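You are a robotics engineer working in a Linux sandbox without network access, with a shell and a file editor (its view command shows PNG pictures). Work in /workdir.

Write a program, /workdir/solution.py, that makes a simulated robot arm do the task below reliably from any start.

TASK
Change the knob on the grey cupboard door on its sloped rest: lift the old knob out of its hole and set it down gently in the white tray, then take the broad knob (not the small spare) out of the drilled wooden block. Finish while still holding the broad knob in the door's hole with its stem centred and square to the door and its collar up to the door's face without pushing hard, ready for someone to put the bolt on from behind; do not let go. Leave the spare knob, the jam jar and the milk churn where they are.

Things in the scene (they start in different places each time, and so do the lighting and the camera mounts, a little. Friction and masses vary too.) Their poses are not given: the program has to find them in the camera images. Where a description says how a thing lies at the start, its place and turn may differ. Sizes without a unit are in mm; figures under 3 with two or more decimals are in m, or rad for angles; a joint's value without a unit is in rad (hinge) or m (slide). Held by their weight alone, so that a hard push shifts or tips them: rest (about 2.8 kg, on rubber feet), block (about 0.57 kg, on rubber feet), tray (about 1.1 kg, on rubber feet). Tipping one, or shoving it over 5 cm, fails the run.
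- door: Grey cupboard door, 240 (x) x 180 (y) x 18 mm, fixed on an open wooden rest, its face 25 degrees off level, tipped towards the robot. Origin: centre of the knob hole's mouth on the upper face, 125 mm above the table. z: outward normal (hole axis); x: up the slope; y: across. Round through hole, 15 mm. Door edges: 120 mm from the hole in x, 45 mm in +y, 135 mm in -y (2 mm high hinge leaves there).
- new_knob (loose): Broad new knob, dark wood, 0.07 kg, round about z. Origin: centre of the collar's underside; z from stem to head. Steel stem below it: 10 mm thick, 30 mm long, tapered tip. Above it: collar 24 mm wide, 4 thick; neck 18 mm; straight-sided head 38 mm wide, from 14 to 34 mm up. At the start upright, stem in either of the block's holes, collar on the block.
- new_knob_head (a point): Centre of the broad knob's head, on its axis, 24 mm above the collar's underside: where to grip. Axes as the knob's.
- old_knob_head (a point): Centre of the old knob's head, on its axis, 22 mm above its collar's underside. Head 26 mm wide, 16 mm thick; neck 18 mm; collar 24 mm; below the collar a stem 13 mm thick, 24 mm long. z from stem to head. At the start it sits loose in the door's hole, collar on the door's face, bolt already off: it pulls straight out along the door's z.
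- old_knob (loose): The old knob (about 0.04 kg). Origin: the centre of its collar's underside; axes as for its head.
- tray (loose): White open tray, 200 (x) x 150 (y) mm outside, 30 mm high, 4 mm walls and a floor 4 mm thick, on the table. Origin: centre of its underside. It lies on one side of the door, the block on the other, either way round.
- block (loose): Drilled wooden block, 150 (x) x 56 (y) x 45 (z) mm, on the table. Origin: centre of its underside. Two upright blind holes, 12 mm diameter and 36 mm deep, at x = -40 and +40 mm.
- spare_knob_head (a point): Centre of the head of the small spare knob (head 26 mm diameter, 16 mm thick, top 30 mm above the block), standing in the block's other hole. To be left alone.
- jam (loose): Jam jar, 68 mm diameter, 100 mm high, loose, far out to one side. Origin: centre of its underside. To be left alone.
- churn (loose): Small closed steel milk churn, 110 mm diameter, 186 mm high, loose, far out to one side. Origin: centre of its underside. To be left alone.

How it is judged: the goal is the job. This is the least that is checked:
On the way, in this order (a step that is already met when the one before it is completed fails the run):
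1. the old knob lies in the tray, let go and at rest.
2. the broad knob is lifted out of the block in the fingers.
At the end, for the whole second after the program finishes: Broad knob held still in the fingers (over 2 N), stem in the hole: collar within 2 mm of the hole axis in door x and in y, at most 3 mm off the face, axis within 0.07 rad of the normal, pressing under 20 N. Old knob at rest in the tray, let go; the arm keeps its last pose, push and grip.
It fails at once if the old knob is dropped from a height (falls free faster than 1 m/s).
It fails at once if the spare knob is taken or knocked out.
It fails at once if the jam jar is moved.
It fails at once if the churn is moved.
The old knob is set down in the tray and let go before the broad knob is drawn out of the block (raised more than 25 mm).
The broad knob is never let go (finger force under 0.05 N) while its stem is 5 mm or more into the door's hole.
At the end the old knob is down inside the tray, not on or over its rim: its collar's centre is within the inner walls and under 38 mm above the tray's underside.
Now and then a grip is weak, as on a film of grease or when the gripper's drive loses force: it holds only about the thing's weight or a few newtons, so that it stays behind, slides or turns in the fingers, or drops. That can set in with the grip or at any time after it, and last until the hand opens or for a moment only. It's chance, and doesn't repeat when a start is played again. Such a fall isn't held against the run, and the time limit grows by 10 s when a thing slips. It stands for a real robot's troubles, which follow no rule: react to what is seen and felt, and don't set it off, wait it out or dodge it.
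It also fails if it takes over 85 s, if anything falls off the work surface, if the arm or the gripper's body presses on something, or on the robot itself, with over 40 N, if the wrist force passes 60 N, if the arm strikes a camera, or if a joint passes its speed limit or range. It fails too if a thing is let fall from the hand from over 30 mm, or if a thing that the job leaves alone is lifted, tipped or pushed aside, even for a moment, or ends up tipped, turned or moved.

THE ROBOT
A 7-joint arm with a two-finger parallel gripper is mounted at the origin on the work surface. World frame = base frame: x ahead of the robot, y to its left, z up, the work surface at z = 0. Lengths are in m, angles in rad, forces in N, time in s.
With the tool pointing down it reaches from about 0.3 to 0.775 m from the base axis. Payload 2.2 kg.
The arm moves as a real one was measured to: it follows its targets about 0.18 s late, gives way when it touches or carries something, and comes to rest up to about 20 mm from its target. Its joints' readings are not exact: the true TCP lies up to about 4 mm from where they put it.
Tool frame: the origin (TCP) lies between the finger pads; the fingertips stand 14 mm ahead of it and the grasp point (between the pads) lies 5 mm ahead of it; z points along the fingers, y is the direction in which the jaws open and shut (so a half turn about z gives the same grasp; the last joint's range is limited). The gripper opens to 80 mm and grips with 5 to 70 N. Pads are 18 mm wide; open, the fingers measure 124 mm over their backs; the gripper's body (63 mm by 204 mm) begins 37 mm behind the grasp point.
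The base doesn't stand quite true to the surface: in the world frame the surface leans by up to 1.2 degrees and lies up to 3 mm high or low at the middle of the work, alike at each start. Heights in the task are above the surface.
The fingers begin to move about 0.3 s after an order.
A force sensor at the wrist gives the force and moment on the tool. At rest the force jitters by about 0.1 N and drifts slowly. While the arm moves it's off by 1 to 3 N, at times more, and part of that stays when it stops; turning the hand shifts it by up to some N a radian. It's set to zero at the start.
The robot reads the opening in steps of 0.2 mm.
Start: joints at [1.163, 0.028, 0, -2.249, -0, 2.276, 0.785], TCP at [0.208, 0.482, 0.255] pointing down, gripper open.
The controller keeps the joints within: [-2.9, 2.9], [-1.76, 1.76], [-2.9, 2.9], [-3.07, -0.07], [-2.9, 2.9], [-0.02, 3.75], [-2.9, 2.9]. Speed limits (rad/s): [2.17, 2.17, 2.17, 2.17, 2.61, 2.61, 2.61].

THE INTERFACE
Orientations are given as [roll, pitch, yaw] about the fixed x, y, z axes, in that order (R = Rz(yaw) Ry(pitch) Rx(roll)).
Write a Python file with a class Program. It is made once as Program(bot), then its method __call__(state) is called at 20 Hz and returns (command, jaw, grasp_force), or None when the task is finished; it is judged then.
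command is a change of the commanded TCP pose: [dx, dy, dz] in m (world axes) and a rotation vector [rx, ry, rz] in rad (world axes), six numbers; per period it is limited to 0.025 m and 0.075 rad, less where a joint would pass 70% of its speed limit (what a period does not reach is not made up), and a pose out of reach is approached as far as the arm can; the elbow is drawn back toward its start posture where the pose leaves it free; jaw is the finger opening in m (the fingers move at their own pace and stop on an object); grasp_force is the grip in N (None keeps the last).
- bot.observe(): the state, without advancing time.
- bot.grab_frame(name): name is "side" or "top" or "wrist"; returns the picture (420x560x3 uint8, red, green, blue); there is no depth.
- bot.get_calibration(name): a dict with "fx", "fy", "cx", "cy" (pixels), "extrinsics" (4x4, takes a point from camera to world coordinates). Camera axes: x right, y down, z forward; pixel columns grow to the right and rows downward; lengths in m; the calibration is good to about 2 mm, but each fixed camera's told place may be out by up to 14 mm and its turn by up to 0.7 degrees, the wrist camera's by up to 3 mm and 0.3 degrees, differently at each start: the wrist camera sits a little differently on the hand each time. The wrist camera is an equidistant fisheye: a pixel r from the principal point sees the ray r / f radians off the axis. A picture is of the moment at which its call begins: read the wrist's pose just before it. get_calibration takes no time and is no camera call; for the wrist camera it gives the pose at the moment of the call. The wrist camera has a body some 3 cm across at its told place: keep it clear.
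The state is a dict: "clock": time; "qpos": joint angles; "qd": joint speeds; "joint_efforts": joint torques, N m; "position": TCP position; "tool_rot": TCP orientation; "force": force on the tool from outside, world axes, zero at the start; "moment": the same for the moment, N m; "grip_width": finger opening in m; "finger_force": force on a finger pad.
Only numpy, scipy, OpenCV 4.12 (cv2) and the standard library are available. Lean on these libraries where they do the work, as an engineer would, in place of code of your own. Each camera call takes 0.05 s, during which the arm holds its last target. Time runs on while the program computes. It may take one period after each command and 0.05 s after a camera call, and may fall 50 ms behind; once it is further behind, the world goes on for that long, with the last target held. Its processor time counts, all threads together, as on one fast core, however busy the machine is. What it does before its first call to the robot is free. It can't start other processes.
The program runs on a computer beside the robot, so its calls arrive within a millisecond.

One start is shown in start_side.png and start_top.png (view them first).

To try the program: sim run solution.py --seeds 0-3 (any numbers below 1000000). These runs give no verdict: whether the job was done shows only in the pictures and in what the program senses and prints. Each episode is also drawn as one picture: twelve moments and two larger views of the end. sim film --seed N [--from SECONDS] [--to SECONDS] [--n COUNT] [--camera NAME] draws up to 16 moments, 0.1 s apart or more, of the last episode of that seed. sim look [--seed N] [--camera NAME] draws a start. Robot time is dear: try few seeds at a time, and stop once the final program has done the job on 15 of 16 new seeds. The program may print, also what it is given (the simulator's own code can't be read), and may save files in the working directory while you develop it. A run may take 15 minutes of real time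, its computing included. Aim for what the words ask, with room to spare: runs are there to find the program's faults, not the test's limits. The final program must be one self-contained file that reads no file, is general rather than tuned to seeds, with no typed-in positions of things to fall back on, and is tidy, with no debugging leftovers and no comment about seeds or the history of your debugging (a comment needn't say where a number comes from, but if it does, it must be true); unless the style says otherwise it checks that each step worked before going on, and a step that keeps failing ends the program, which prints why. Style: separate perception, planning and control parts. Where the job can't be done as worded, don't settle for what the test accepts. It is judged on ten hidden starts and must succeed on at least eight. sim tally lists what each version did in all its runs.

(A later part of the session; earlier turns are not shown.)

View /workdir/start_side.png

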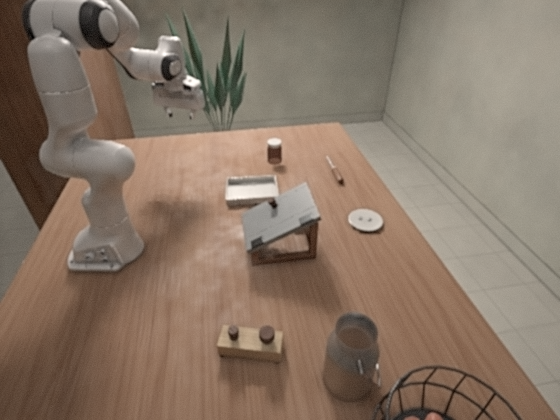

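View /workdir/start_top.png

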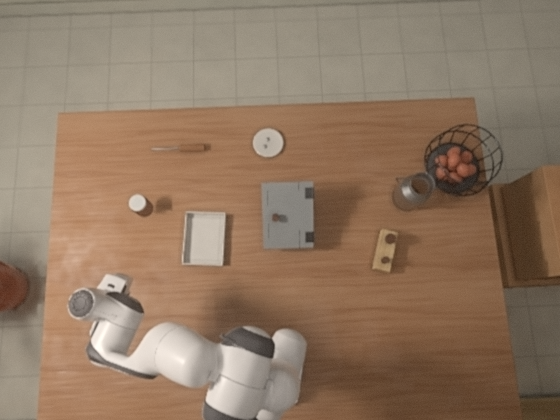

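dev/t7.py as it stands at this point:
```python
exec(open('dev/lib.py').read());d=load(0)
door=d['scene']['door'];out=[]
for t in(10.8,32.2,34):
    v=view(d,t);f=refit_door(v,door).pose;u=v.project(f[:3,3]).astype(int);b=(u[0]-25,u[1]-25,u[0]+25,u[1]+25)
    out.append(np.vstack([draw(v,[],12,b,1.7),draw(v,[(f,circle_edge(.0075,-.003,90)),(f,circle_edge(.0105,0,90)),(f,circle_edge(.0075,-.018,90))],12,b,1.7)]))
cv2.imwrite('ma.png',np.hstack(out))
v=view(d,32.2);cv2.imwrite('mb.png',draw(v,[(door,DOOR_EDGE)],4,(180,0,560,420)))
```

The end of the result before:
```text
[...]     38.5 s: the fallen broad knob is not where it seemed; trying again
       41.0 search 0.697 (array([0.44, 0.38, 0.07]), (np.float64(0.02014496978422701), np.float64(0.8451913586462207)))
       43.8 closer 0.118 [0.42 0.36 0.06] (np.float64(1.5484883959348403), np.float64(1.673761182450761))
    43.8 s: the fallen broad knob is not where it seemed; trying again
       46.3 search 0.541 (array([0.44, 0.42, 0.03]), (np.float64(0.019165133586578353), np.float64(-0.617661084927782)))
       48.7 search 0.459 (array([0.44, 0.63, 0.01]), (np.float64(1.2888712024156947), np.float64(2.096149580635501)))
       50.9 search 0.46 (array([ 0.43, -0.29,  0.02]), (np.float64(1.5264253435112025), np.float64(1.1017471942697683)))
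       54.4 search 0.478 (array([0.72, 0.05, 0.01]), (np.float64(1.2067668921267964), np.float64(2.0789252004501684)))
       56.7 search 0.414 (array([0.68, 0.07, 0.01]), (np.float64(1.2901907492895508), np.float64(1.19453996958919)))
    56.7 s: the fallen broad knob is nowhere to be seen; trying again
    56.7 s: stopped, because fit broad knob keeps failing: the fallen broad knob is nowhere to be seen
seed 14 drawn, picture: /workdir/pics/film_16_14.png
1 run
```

```bash
cd /workdir; python3 -c "
exec(open('dev/lib.py').read());d=load('data/run_081617_59993.pkl');plot(d,24,56)
cv2.imwrite('ma.png',np.hstack([draw(view(d,t),[],3,(190,180,380,420)) for t in (26.0,26.5,32.4)]))"; python3 - <<'E'
import pickle,cv2,numpy as np
I=[]
for f,ts in(('081733_91000',(12.6,15.1,24.8)),('081808_74393',(32,34.2,35.8,46.3,48.7,54.4))):
    d=pickle.load(open(f'/workdir/data/run_{f}.pkl','rb'))
    for t in ts: I.append(min(d['pics'],key=lambda p:abs(p[1]['clock']-t))[3][...,::-1])
cv2.imwrite('/workdir/mc.png',np.vstack([np.hstack(I[i:i+3]) for i in(0,3,6)]))
E
sim film --seed 14 --from 27 --to 31 --n 12
```

View /workdir/ma.png

View /workdir/mb.png

View /workdir/mc.png

```text
picture: /workdir/pics/part_0_14.png
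```

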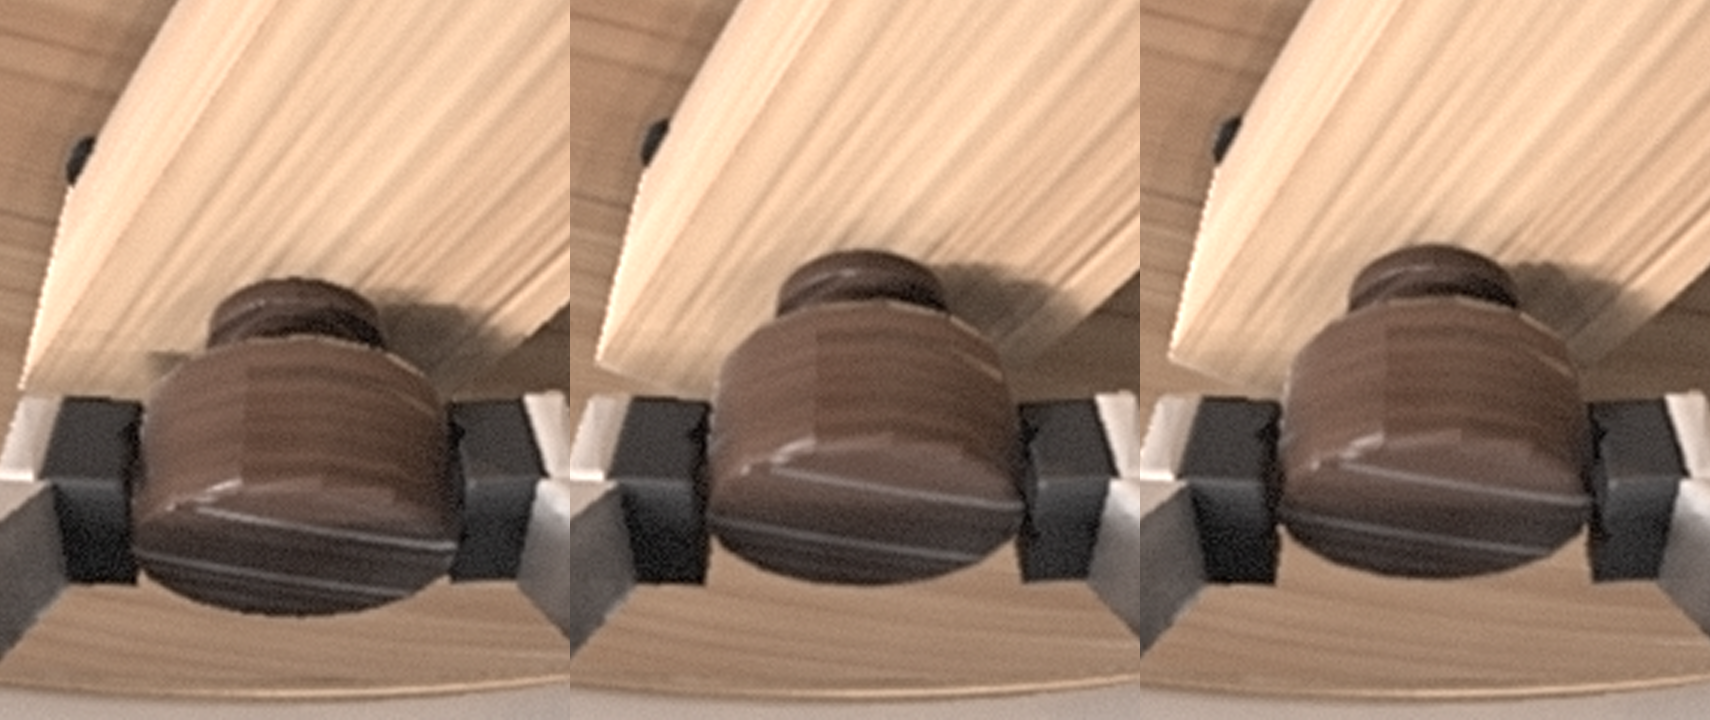

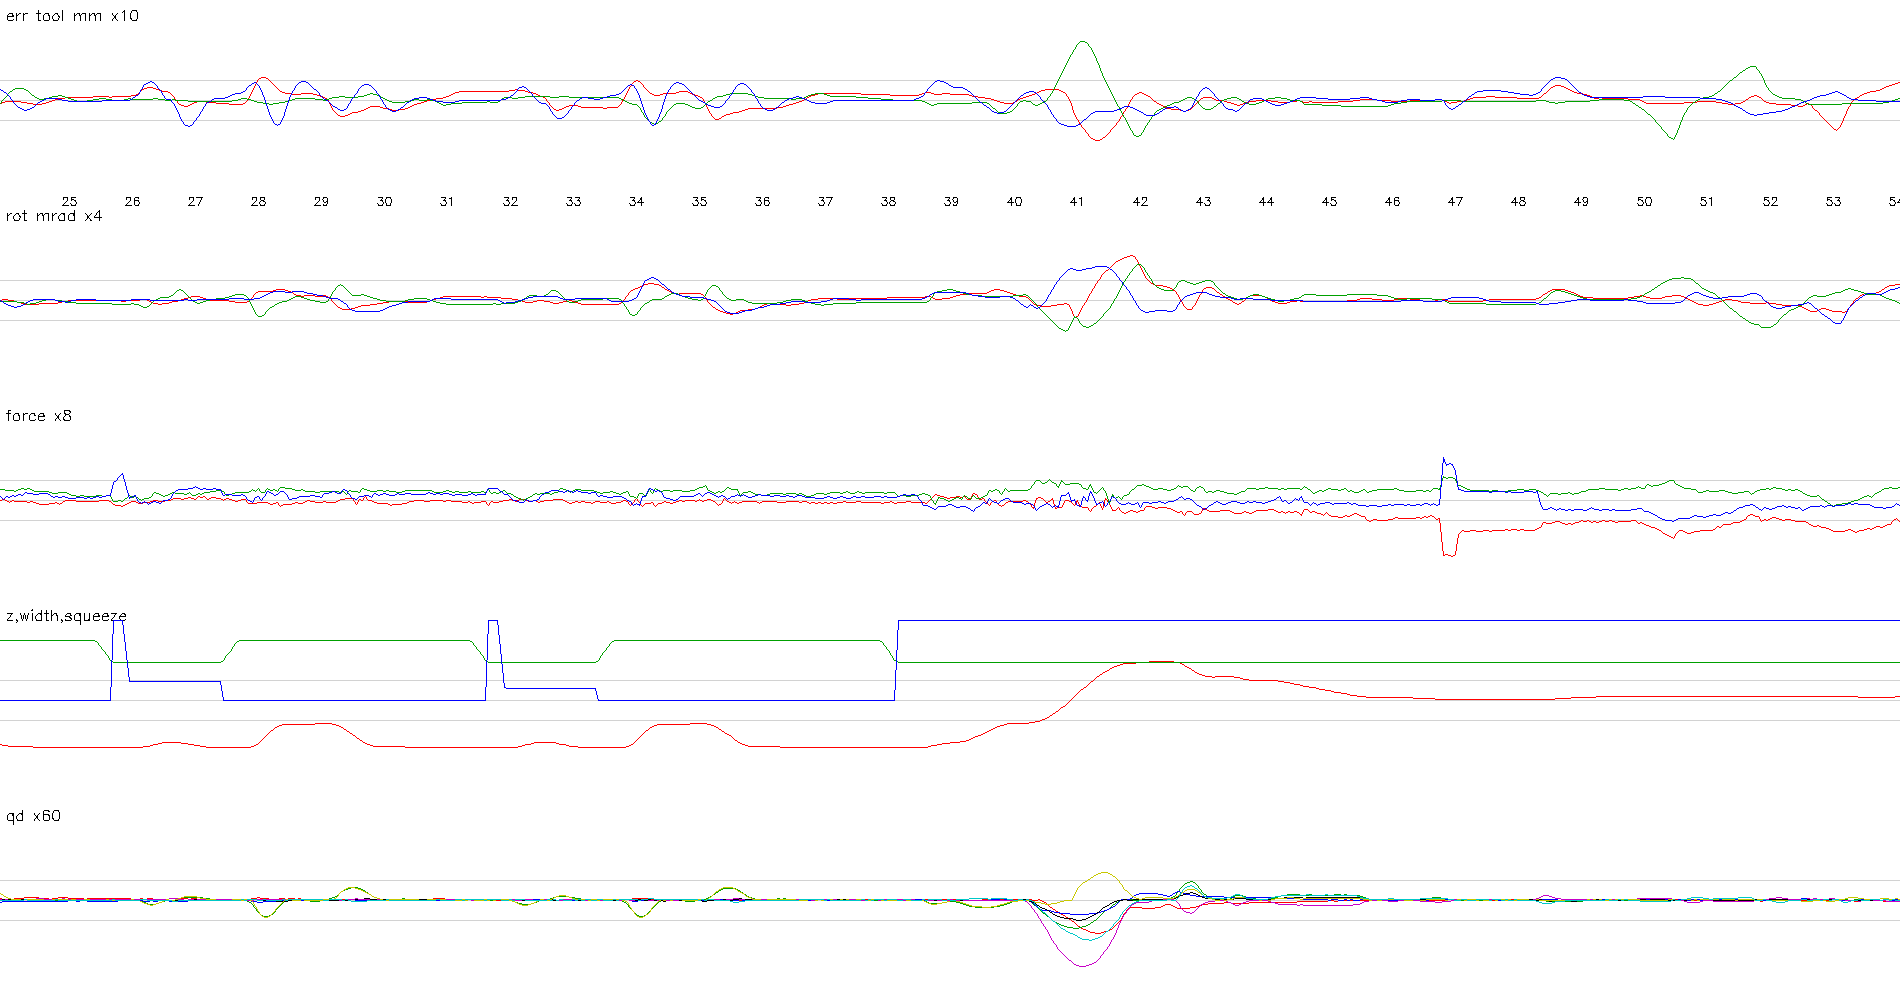

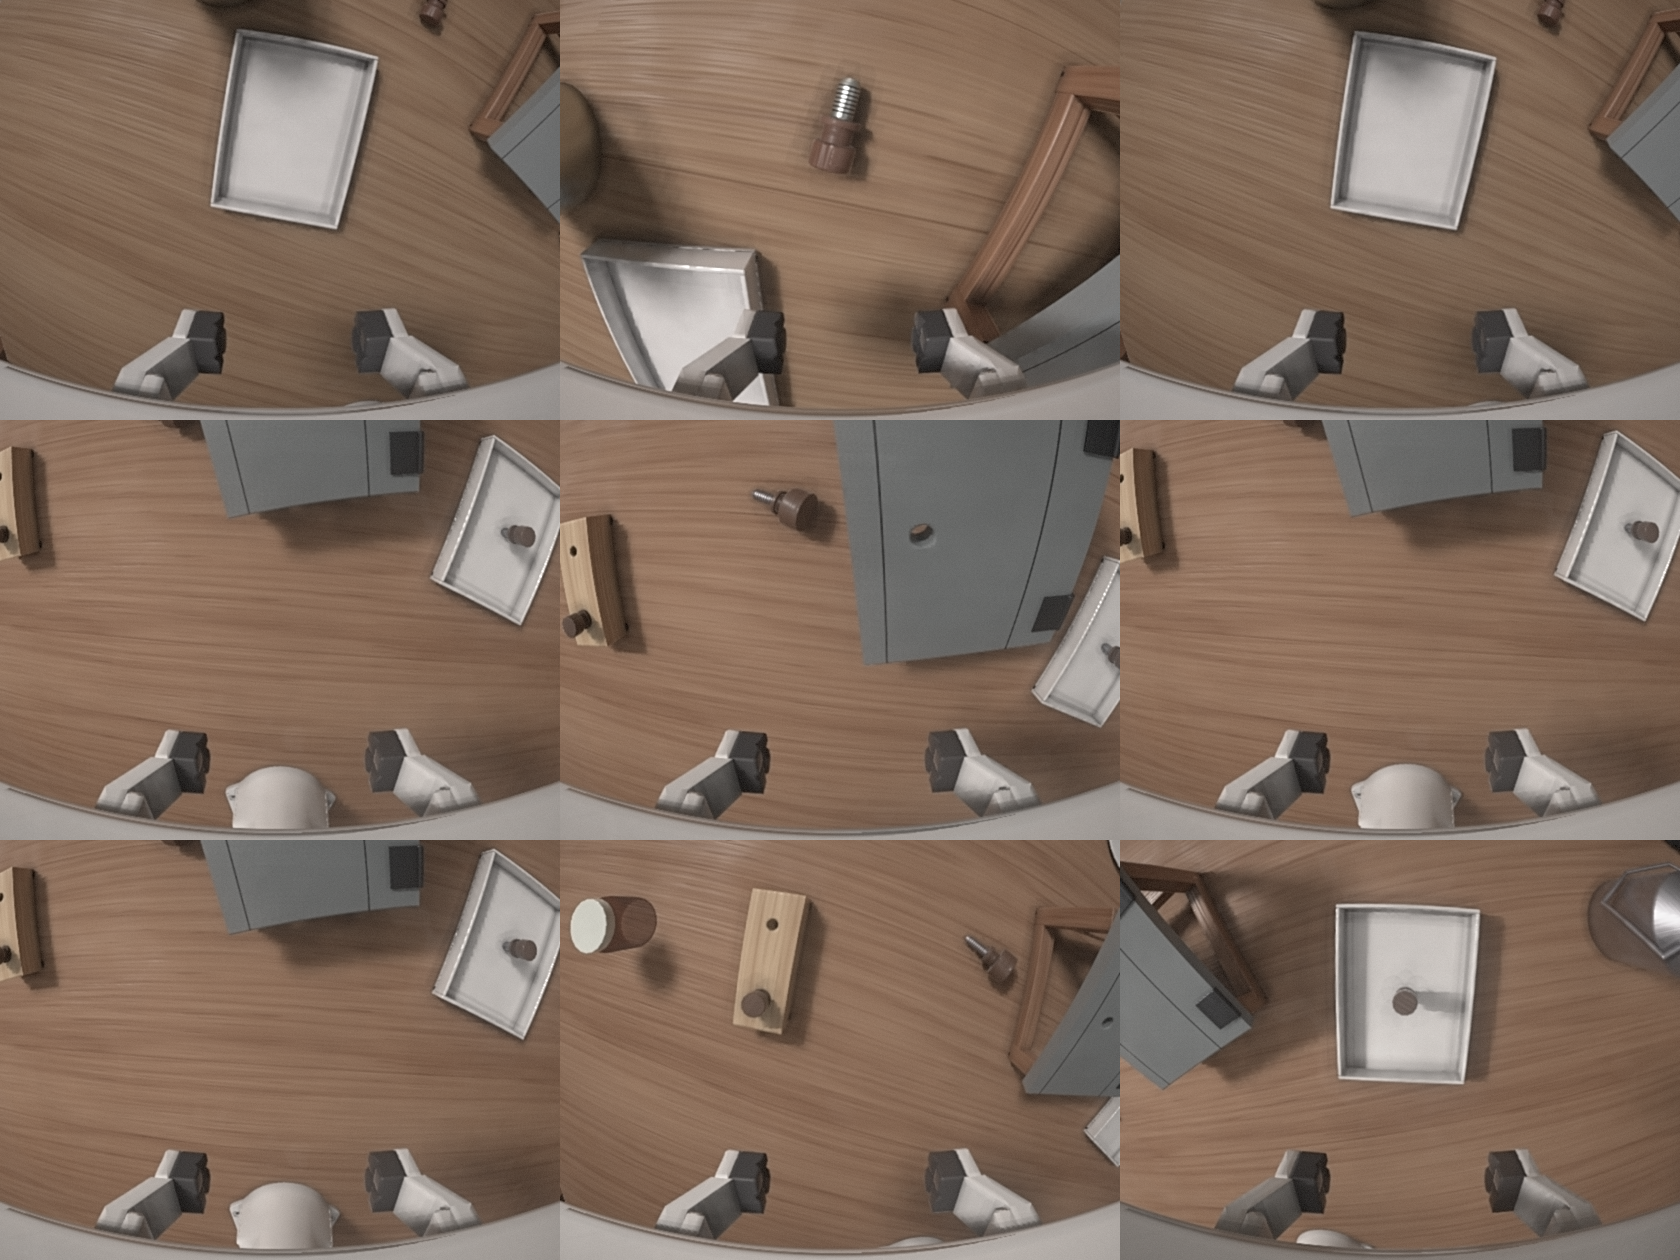

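```bash
cd /workdir; python3 -c "
exec(open('dev/lib.py').read());d=load('data/run_081617_59993.pkl');s=d['scene']
cv2.imwrite('ma.png',np.hstack([draw(view(d,t),[(s['door'],[DOOR]),(view(d,t).tool@d['hand'],knob_outlines(BROAD,True)),(s['door'],circle_edge(.0075,0,30))],2,None,1.1) for t in (43.3,48.2)]))
D=s['door']
for l in d['log']:
  t=l[0]['clock']
  if t>44 and round(t*20)%4==0: print(round(t,1),(inv(D)@tool_pose(l[0])@d['hand'])[:3,3]*1e3,(inv(D)@l[2]@d['hand'])[:3,3]*1e3,l[0]['force']@D[:3,:3],l[0]['moment']@D[:3,:3])
"
```

View /workdir/ma.png

```text
44.0 [ 0.69 -0.43 34.83] [ 0.94 -0.36 33.58] [-1.73  0.89  0.41] [ 0.44  0.67 -0.18]
44.2 [ 1.06 -0.32 34.81] [ 0.94 -0.37 30.28] [-1.59  0.93  0.52] [ 0.42  0.68 -0.19]
44.2 [ 1.15 -0.35 34.55] [ 0.94 -0.37 29.18] [-1.48  0.96  0.68] [ 0.43  0.68 -0.19]
44.4 [ 1.16 -0.47 32.46] [ 0.94 -0.38 25.88] [-1.74  0.83  0.57] [ 0.42  0.67 -0.18]
44.4 [ 1.09 -0.49 31.43] [ 0.94 -0.38 24.78] [-1.8   0.6   0.81] [ 0.43  0.66 -0.17]
44.6 [ 0.89 -0.52 27.98] [ 0.94 -0.39 21.48] [-1.62  0.79  0.97] [ 0.43  0.68 -0.19]
44.6 [ 0.86 -0.51 26.82] [ 0.94 -0.39 20.38] [-1.85  0.82  0.8 ] [ 0.42  0.69 -0.19]
44.8 [ 0.42 -0.69 23.45] [ 0.93 -0.4  17.08] [-1.59  0.88  0.37] [ 0.41  0.71 -0.19]
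44.8 [ 0.45 -0.66 22.39] [ 0.93 -0.4  15.98] [-2.03  0.54  0.19] [ 0.37  0.76 -0.2 ]
45.0 [ 0.43 -0.73 19.2 ] [ 0.93 -0.41 12.68] [-1.99  0.48  0.43] [ 0.38  0.78 -0.2 ]
45.0 [ 0.41 -0.71 18.13] [ 0.93 -0.41 11.58] [-2.17  0.36  0.53] [ 0.38  0.79 -0.21]
45.2 [ 0.35 -0.66 14.86] [ 0.93 -0.42  8.28] [-2.38  0.48  0.47] [ 0.37  0.82 -0.22]
45.2 [ 0.33 -0.64 13.76] [ 0.93 -0.42  7.18] [-2.39  0.44  0.6 ] [ 0.37  0.81 -0.22]
45.4 [ 0.28 -0.59 10.43] [ 0.93 -0.43  3.88] [-2.27  0.63  0.6 ] [ 0.37  0.86 -0.22]
45.4 [ 0.26 -0.58  9.33] [ 0.93 -0.43  3.68] [-2.26  0.29  0.67] [ 0.36  0.87 -0.22]
45.6 [ 0.22 -0.53  6.13] [ 0.93 -0.43  3.68] [-2.17  0.3   0.25] [ 0.36  0.86 -0.23]
45.6 [ 0.2  -0.49  5.32] [ 0.93 -0.43  3.68] [-2.37  0.36  0.38] [ 0.35  0.86 -0.22]
45.8 [ 0.19 -0.43  4.11] [ 0.93 -0.43  3.68] [-2.92  0.06  0.55] [ 0.34  0.9  -0.23]
45.8 [ 0.19 -0.42  4.  ] [ 0.75 -0.4   3.44] [-2.78  0.24  0.49] [ 0.33  0.91 -0.24]
46.0 [ 0.19 -0.43  3.94] [ 0.25 -0.34  2.76] [-2.87  0.3   0.59] [ 0.33  0.93 -0.24]
46.0 [ 0.18 -0.44  3.91] [ 0.25 -0.34  2.76] [-2.82  0.38  0.6 ] [ 0.34  0.91 -0.23]
46.2 [ 0.17 -0.5   3.48] [ 0.25 -0.34  2.76] [-2.57  0.6   0.56] [ 0.35  0.91 -0.24]
46.2 [ 0.17 -0.52  3.3 ] [ 0.25 -0.34  2.76] [-2.62  0.3   0.56] [ 0.36  0.91 -0.24]
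46.4 [ 0.15 -0.45  2.9 ] [ 0.25 -0.34  2.26] [-2.58  0.23  0.53] [ 0.34  0.9  -0.25]
46.4 [ 0.15 -0.44  2.83] [ 0.25 -0.34  1.76] [-2.64  0.25  0.42] [ 0.32  0.91 -0.22]
46.6 [ 0.15 -0.42  2.53] [ 0.25 -0.35  0.26] [-2.59  0.35  0.49] [ 0.32  0.91 -0.24]
46.6 [ 0.14 -0.42  2.29] [ 0.25 -0.35 -0.24] [-2.28  0.31  0.58] [ 0.32  0.91 -0.24]
46.8 [ 0.14 -0.45  1.15] [ 0.24 -0.35 -1.74] [-2.43  0.57  0.65] [ 0.35  0.93 -0.24]
46.8 [ 0.14 -0.47  0.67] [ 0.24 -0.35 -2.24] [-2.83  0.55  0.62] [ 0.36  0.92 -0.24]
47.0 [ 0.19 -0.39 -0.23] [ 0.25 -0.35  0.02] [-4.78  0.12  7.06] [-0.1   1.48 -0.37]
47.0 [ 0.2  -0.39 -0.22] [ 0.25 -0.35  0.26] [-4.82  0.18  7.26] [-0.12  1.5  -0.37]
47.2 [ 0.19 -0.37 -0.14] [ 0.25 -0.35  0.98] [-3.67  0.17  3.13] [ 0.12  1.23 -0.3 ]
47.2 [ 0.17 -0.38 -0.13] [ 0.25 -0.35  1.1 ] [-3.31  0.17  2.82] [ 0.15  1.13 -0.28]
47.4 [ 0.16 -0.33 -0.13] [ 0.25 -0.35  1.  ] [-3.17 -0.17  2.62] [ 0.09  1.1  -0.26]
47.4 [ 0.16 -0.32 -0.13] [ 0.25 -0.35  0.95] [-3.16 -0.25  2.65] [ 0.08  1.1  -0.26]
47.6 [ 0.16 -0.31 -0.13] [ 0.25 -0.35  0.81] [-3.17 -0.3   2.71] [ 0.06  1.1  -0.26]
47.6 [ 0.16 -0.31 -0.13] [ 0.25 -0.35  0.77] [-3.22 -0.28  2.62] [ 0.06  1.08 -0.26]
47.8 [ 0.15 -0.31 -0.13] [ 0.25 -0.35  0.6 ] [-3.18 -0.29  2.6 ] [ 0.06  1.09 -0.25]
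47.8 [ 0.16 -0.3  -0.12] [ 0.25 -0.35  0.55] [-3.17 -0.33  2.61] [ 0.05  1.09 -0.26]
48.0 [ 0.16 -0.31 -0.13] [ 0.25 -0.35  0.39] [-3.1  -0.25  2.66] [ 0.05  1.09 -0.26]
48.0 [ 0.15 -0.32 -0.13] [ 0.25 -0.35  0.33] [-3.1  -0.23  2.56] [ 0.06  1.08 -0.27]
48.2 [ 0.15 -0.32 -0.13] [ 0.25 -0.35  0.27] [-3.16 -0.12  2.55] [ 0.09  1.09 -0.27]
48.2 [ 0.15 -0.32 -0.13] [ 0.22 -0.31  0.82] [-3.14 -0.19  2.58] [ 0.08  1.09 -0.26]
48.4 [ 0.16 -0.32 -0.13] [ 0.08 -0.11  3.55] [-3.16 -0.13  2.58] [ 0.08  1.07 -0.26]
48.4 [ 0.15 -0.33 -0.13] [ 0.02 -0.02  4.69] [-2.99 -0.13  2.51] [ 0.09  1.05 -0.26]
48.6 [-0.05  0.21  0.26] [-0.  0.  5.] [-3.18 -0.56  0.13] [ 0.15  1.04 -0.26]
48.6 [-0.21  0.49  0.59] [-0.  0.  5.] [-3.11 -0.28  0.39] [ 0.17  1.05 -0.27]
48.8 [-0.36  0.72  1.62] [-0.  0.  5.] [-2.96 -0.31  0.17] [ 0.22  1.06 -0.27]
48.8 [-0.32  0.66  1.98] [-0.  0.  5.] [-3.28 -0.32  0.16] [ 0.22  1.07 -0.27]
49.0 [-0.2   0.46  3.17] [-0.  0.  5.] [-3.35 -0.37  0.07] [ 0.21  1.07 -0.26]
49.0 [-0.19  0.43  3.54] [-0.  0.  5.] [-3.12 -0.17  0.12] [ 0.2   1.07 -0.26]
49.2 [-0.2   0.43  4.38] [-0.  0.  5.] [-3.2   0.01  0.04] [ 0.21  1.08 -0.28]
49.2 [-0.18  0.34  4.53] [-0.  0.  5.] [-3.11  0.3   0.2 ] [ 0.25  1.07 -0.28]
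49.4 [-0.01  0.06  4.75] [-0.  0.  5.] [-3.25  0.3   0.24] [ 0.26  1.08 -0.27]
49.4 [-0.    0.04  4.76] [-0.  0.  5.] [-3.3   0.36  0.09] [ 0.24  1.08 -0.26]
49.6 [-0.01  0.05  4.76] [-0.  0.  5.] [-3.18  0.31  0.05] [ 0.24  1.07 -0.28]
49.6 [-0.    0.05  4.77] [-0.  0.  5.] [-3.22  0.29  0.15] [ 0.25  1.07 -0.27]
49.8 [-0.    0.06  4.77] [ 0.8 -0.   5. ] [-3.26  0.3   0.03] [ 0.25  1.07 -0.26]
49.8 [-0.    0.06  4.77] [1.2 0.  5. ] [-3.26  0.38  0.1 ] [ 0.24  1.07 -0.27]
50.0 [-0.   -0.    4.76] [2.4 0.  5. ] [-3.1   0.43  0.21] [ 0.27  1.03 -0.25]
50.0 [ 0.04 -0.03  4.77] [2.8 0.  5. ] [-3.39  0.56  0.49] [ 0.26  1.07 -0.27]
50.2 [ 0.32 -0.43  4.78] [ 4. -0.  5.] [-3.94  0.74  0.34] [ 0.31  1.26 -0.32]
50.2 [ 0.35 -0.43  4.8 ] [ 4.4 -0.   5. ] [-4.13  0.45  0.11] [ 0.32  1.29 -0.34]
50.4 [ 0.43 -0.43  4.83] [5.6 0.  5. ] [-4.87  0.51 -0.25] [ 0.34  1.48 -0.38]
50.4 [ 0.46 -0.44  4.84] [6. 0. 5.] [-5.23  0.55 -0.24] [ 0.33  1.54 -0.39]
50.6 [ 0.53 -0.45  4.86] [-0.  0.  5.] [-5.99  0.63 -0.17] [ 0.33  1.69 -0.42]
50.6 [ 0.49 -0.42  4.86] [-0.  0.  5.] [-5.21  0.39 -0.26] [ 0.29  1.54 -0.39]
50.8 [ 0.47 -0.37  4.86] [-0.  0.  5.] [-4.84 -0.01 -0.24] [ 0.24  1.45 -0.37]
50.8 [ 0.46 -0.36  4.85] [-0.  0.  5.] [-4.95 -0.05 -0.23] [ 0.22  1.44 -0.35]
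51.0 [ 0.4  -0.28  4.85] [-0.  0.  5.] [-4.56 -0.44 -0.17] [ 0.15  1.37 -0.34]
51.0 [ 0.38 -0.25  4.87] [-0.4  0.   5. ] [-4.47 -0.39 -0.22] [ 0.15  1.35 -0.34]
51.2 [ 0.33 -0.24  4.89] [-1.6 -0.   5. ] [-4.36 -0.28 -0.09] [ 0.17  1.29 -0.33]
51.2 [ 0.31 -0.23  4.92] [-2. -0.  5.] [-4.28 -0.34 -0.05] [ 0.19  1.26 -0.32]
51.4 [ 0.25 -0.3   5.14] [-3.2  0.   5. ] [-3.71  0.04 -0.1 ] [ 0.23  1.17 -0.3 ]
51.4 [ 0.21 -0.31  5.24] [-3.6 -0.   5. ] [-3.59 -0.03 -0.07] [ 0.23  1.13 -0.29]
51.6 [ 0.05 -0.17  5.66] [-4.8  0.   5. ] [-3.11 -0.25  0.21] [ 0.21  0.99 -0.24]
51.6 [-0.06 -0.06  5.8 ] [-5.2 -0.   5. ] [-3.12 -0.05  0.39] [ 0.23  0.94 -0.23]
51.8 [-0.61  0.53  6.19] [-0.57 -0.    5.  ] [-2.26  0.3   0.31] [ 0.31  0.81 -0.2 ]
51.8 [-0.86  0.77  6.28] [-0.2  0.   5. ] [-1.97  0.    0.25] [ 0.27  0.74 -0.19]
52.0 [-0.55  0.57  6.37] [-0.  0.  5.] [-3.21  0.3   0.09] [ 0.25  1.03 -0.25]
52.0 [-0.44  0.28  6.34] [-0.  0.  5.] [-2.91  0.43  0.28] [ 0.33  0.91 -0.22]
52.2 [-0.22 -0.01  6.3 ] [-0.  0.  5.] [-2.79  0.67  0.19] [ 0.32  0.93 -0.24]
52.2 [-0.15 -0.08  6.26] [-0.  0.  5.] [-2.8   0.57  0.36] [ 0.3   0.94 -0.25]
52.4 [ 0.06 -0.25  6.01] [-0.   0.8  5. ] [-2.85  0.3   0.34] [ 0.25  0.98 -0.24]
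52.4 [ 0.09 -0.26  5.9 ] [-0.   1.2  5. ] [-2.78  0.42  0.45] [ 0.24  0.97 -0.25]
52.6 [ 0.07 -0.08  5.54] [-0.   2.4  5. ] [-3.1   0.17  0.36] [ 0.16  0.98 -0.26]
52.6 [-0.03  0.15  5.43] [-0.   2.8  5. ] [-3.17 -0.01  0.05] [ 0.13  0.99 -0.25]
52.8 [-0.49  1.05  5.12] [-0.  4.  5.] [-3.21 -0.77  0.62] [-0.01  1.02 -0.25]
52.8 [-0.46  1.01  5.07] [-0.   4.4  5. ] [-3.23 -0.77  0.62] [ 0.03  1.04 -0.27]
53.0 [-0.45  1.14  5.05] [-0.   5.6  5. ] [-3.27 -1.24  0.47] [-0.11  1.03 -0.27]
53.0 [-0.44  1.2   5.05] [-0.  6.  5.] [-3.21 -1.52  0.7 ] [-0.17  1.04 -0.28]
53.2 [-0.44  1.33  5.05] [-0.  0.  5.] [-3.48 -1.95  0.88] [-0.25  1.08 -0.27]
53.2 [-0.43  1.32  5.05] [-0.  0.  5.] [-3.44 -1.93  0.89] [-0.28  1.1  -0.29]
53.4 [-0.43  1.21  4.99] [-0.  0.  5.] [-3.26 -1.57  1.04] [-0.18  1.06 -0.26]
53.4 [-0.44  1.17  4.96] [-0.  0.  5.] [-3.44 -1.5   1.02] [-0.15  1.08 -0.26]
53.6 [-0.45  1.02  4.88] [-0.  0.  5.] [-3.53 -1.07  1.  ] [-0.02  1.09 -0.27]
53.6 [-0.45  1.    4.87] [-0.  -0.4  5. ] [-3.45 -0.92  1.04] [-0.01  1.1  -0.27]
53.8 [-0.44  0.94  4.85] [-0.  -1.6  5. ] [-3.56 -0.59  0.64] [ 0.07  1.1  -0.27]
53.8 [-0.41  0.84  4.84] [-0. -2.  5.] [-3.56 -0.29  0.62] [ 0.14  1.11 -0.27]
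54.0 [-0.29  0.47  4.77] [-0.  -3.2  5. ] [-3.46  0.32  0.63] [ 0.25  1.09 -0.26]
54.0 [-0.19  0.26  4.75] [-0.  -3.6  5. ] [-3.44  0.39  0.58] [ 0.27  1.07 -0.26]
54.2 [ 0.17 -0.6   4.69] [-0.  -4.8  5. ] [-3.09  0.57  0.64] [ 0.38  1.   -0.25]
```

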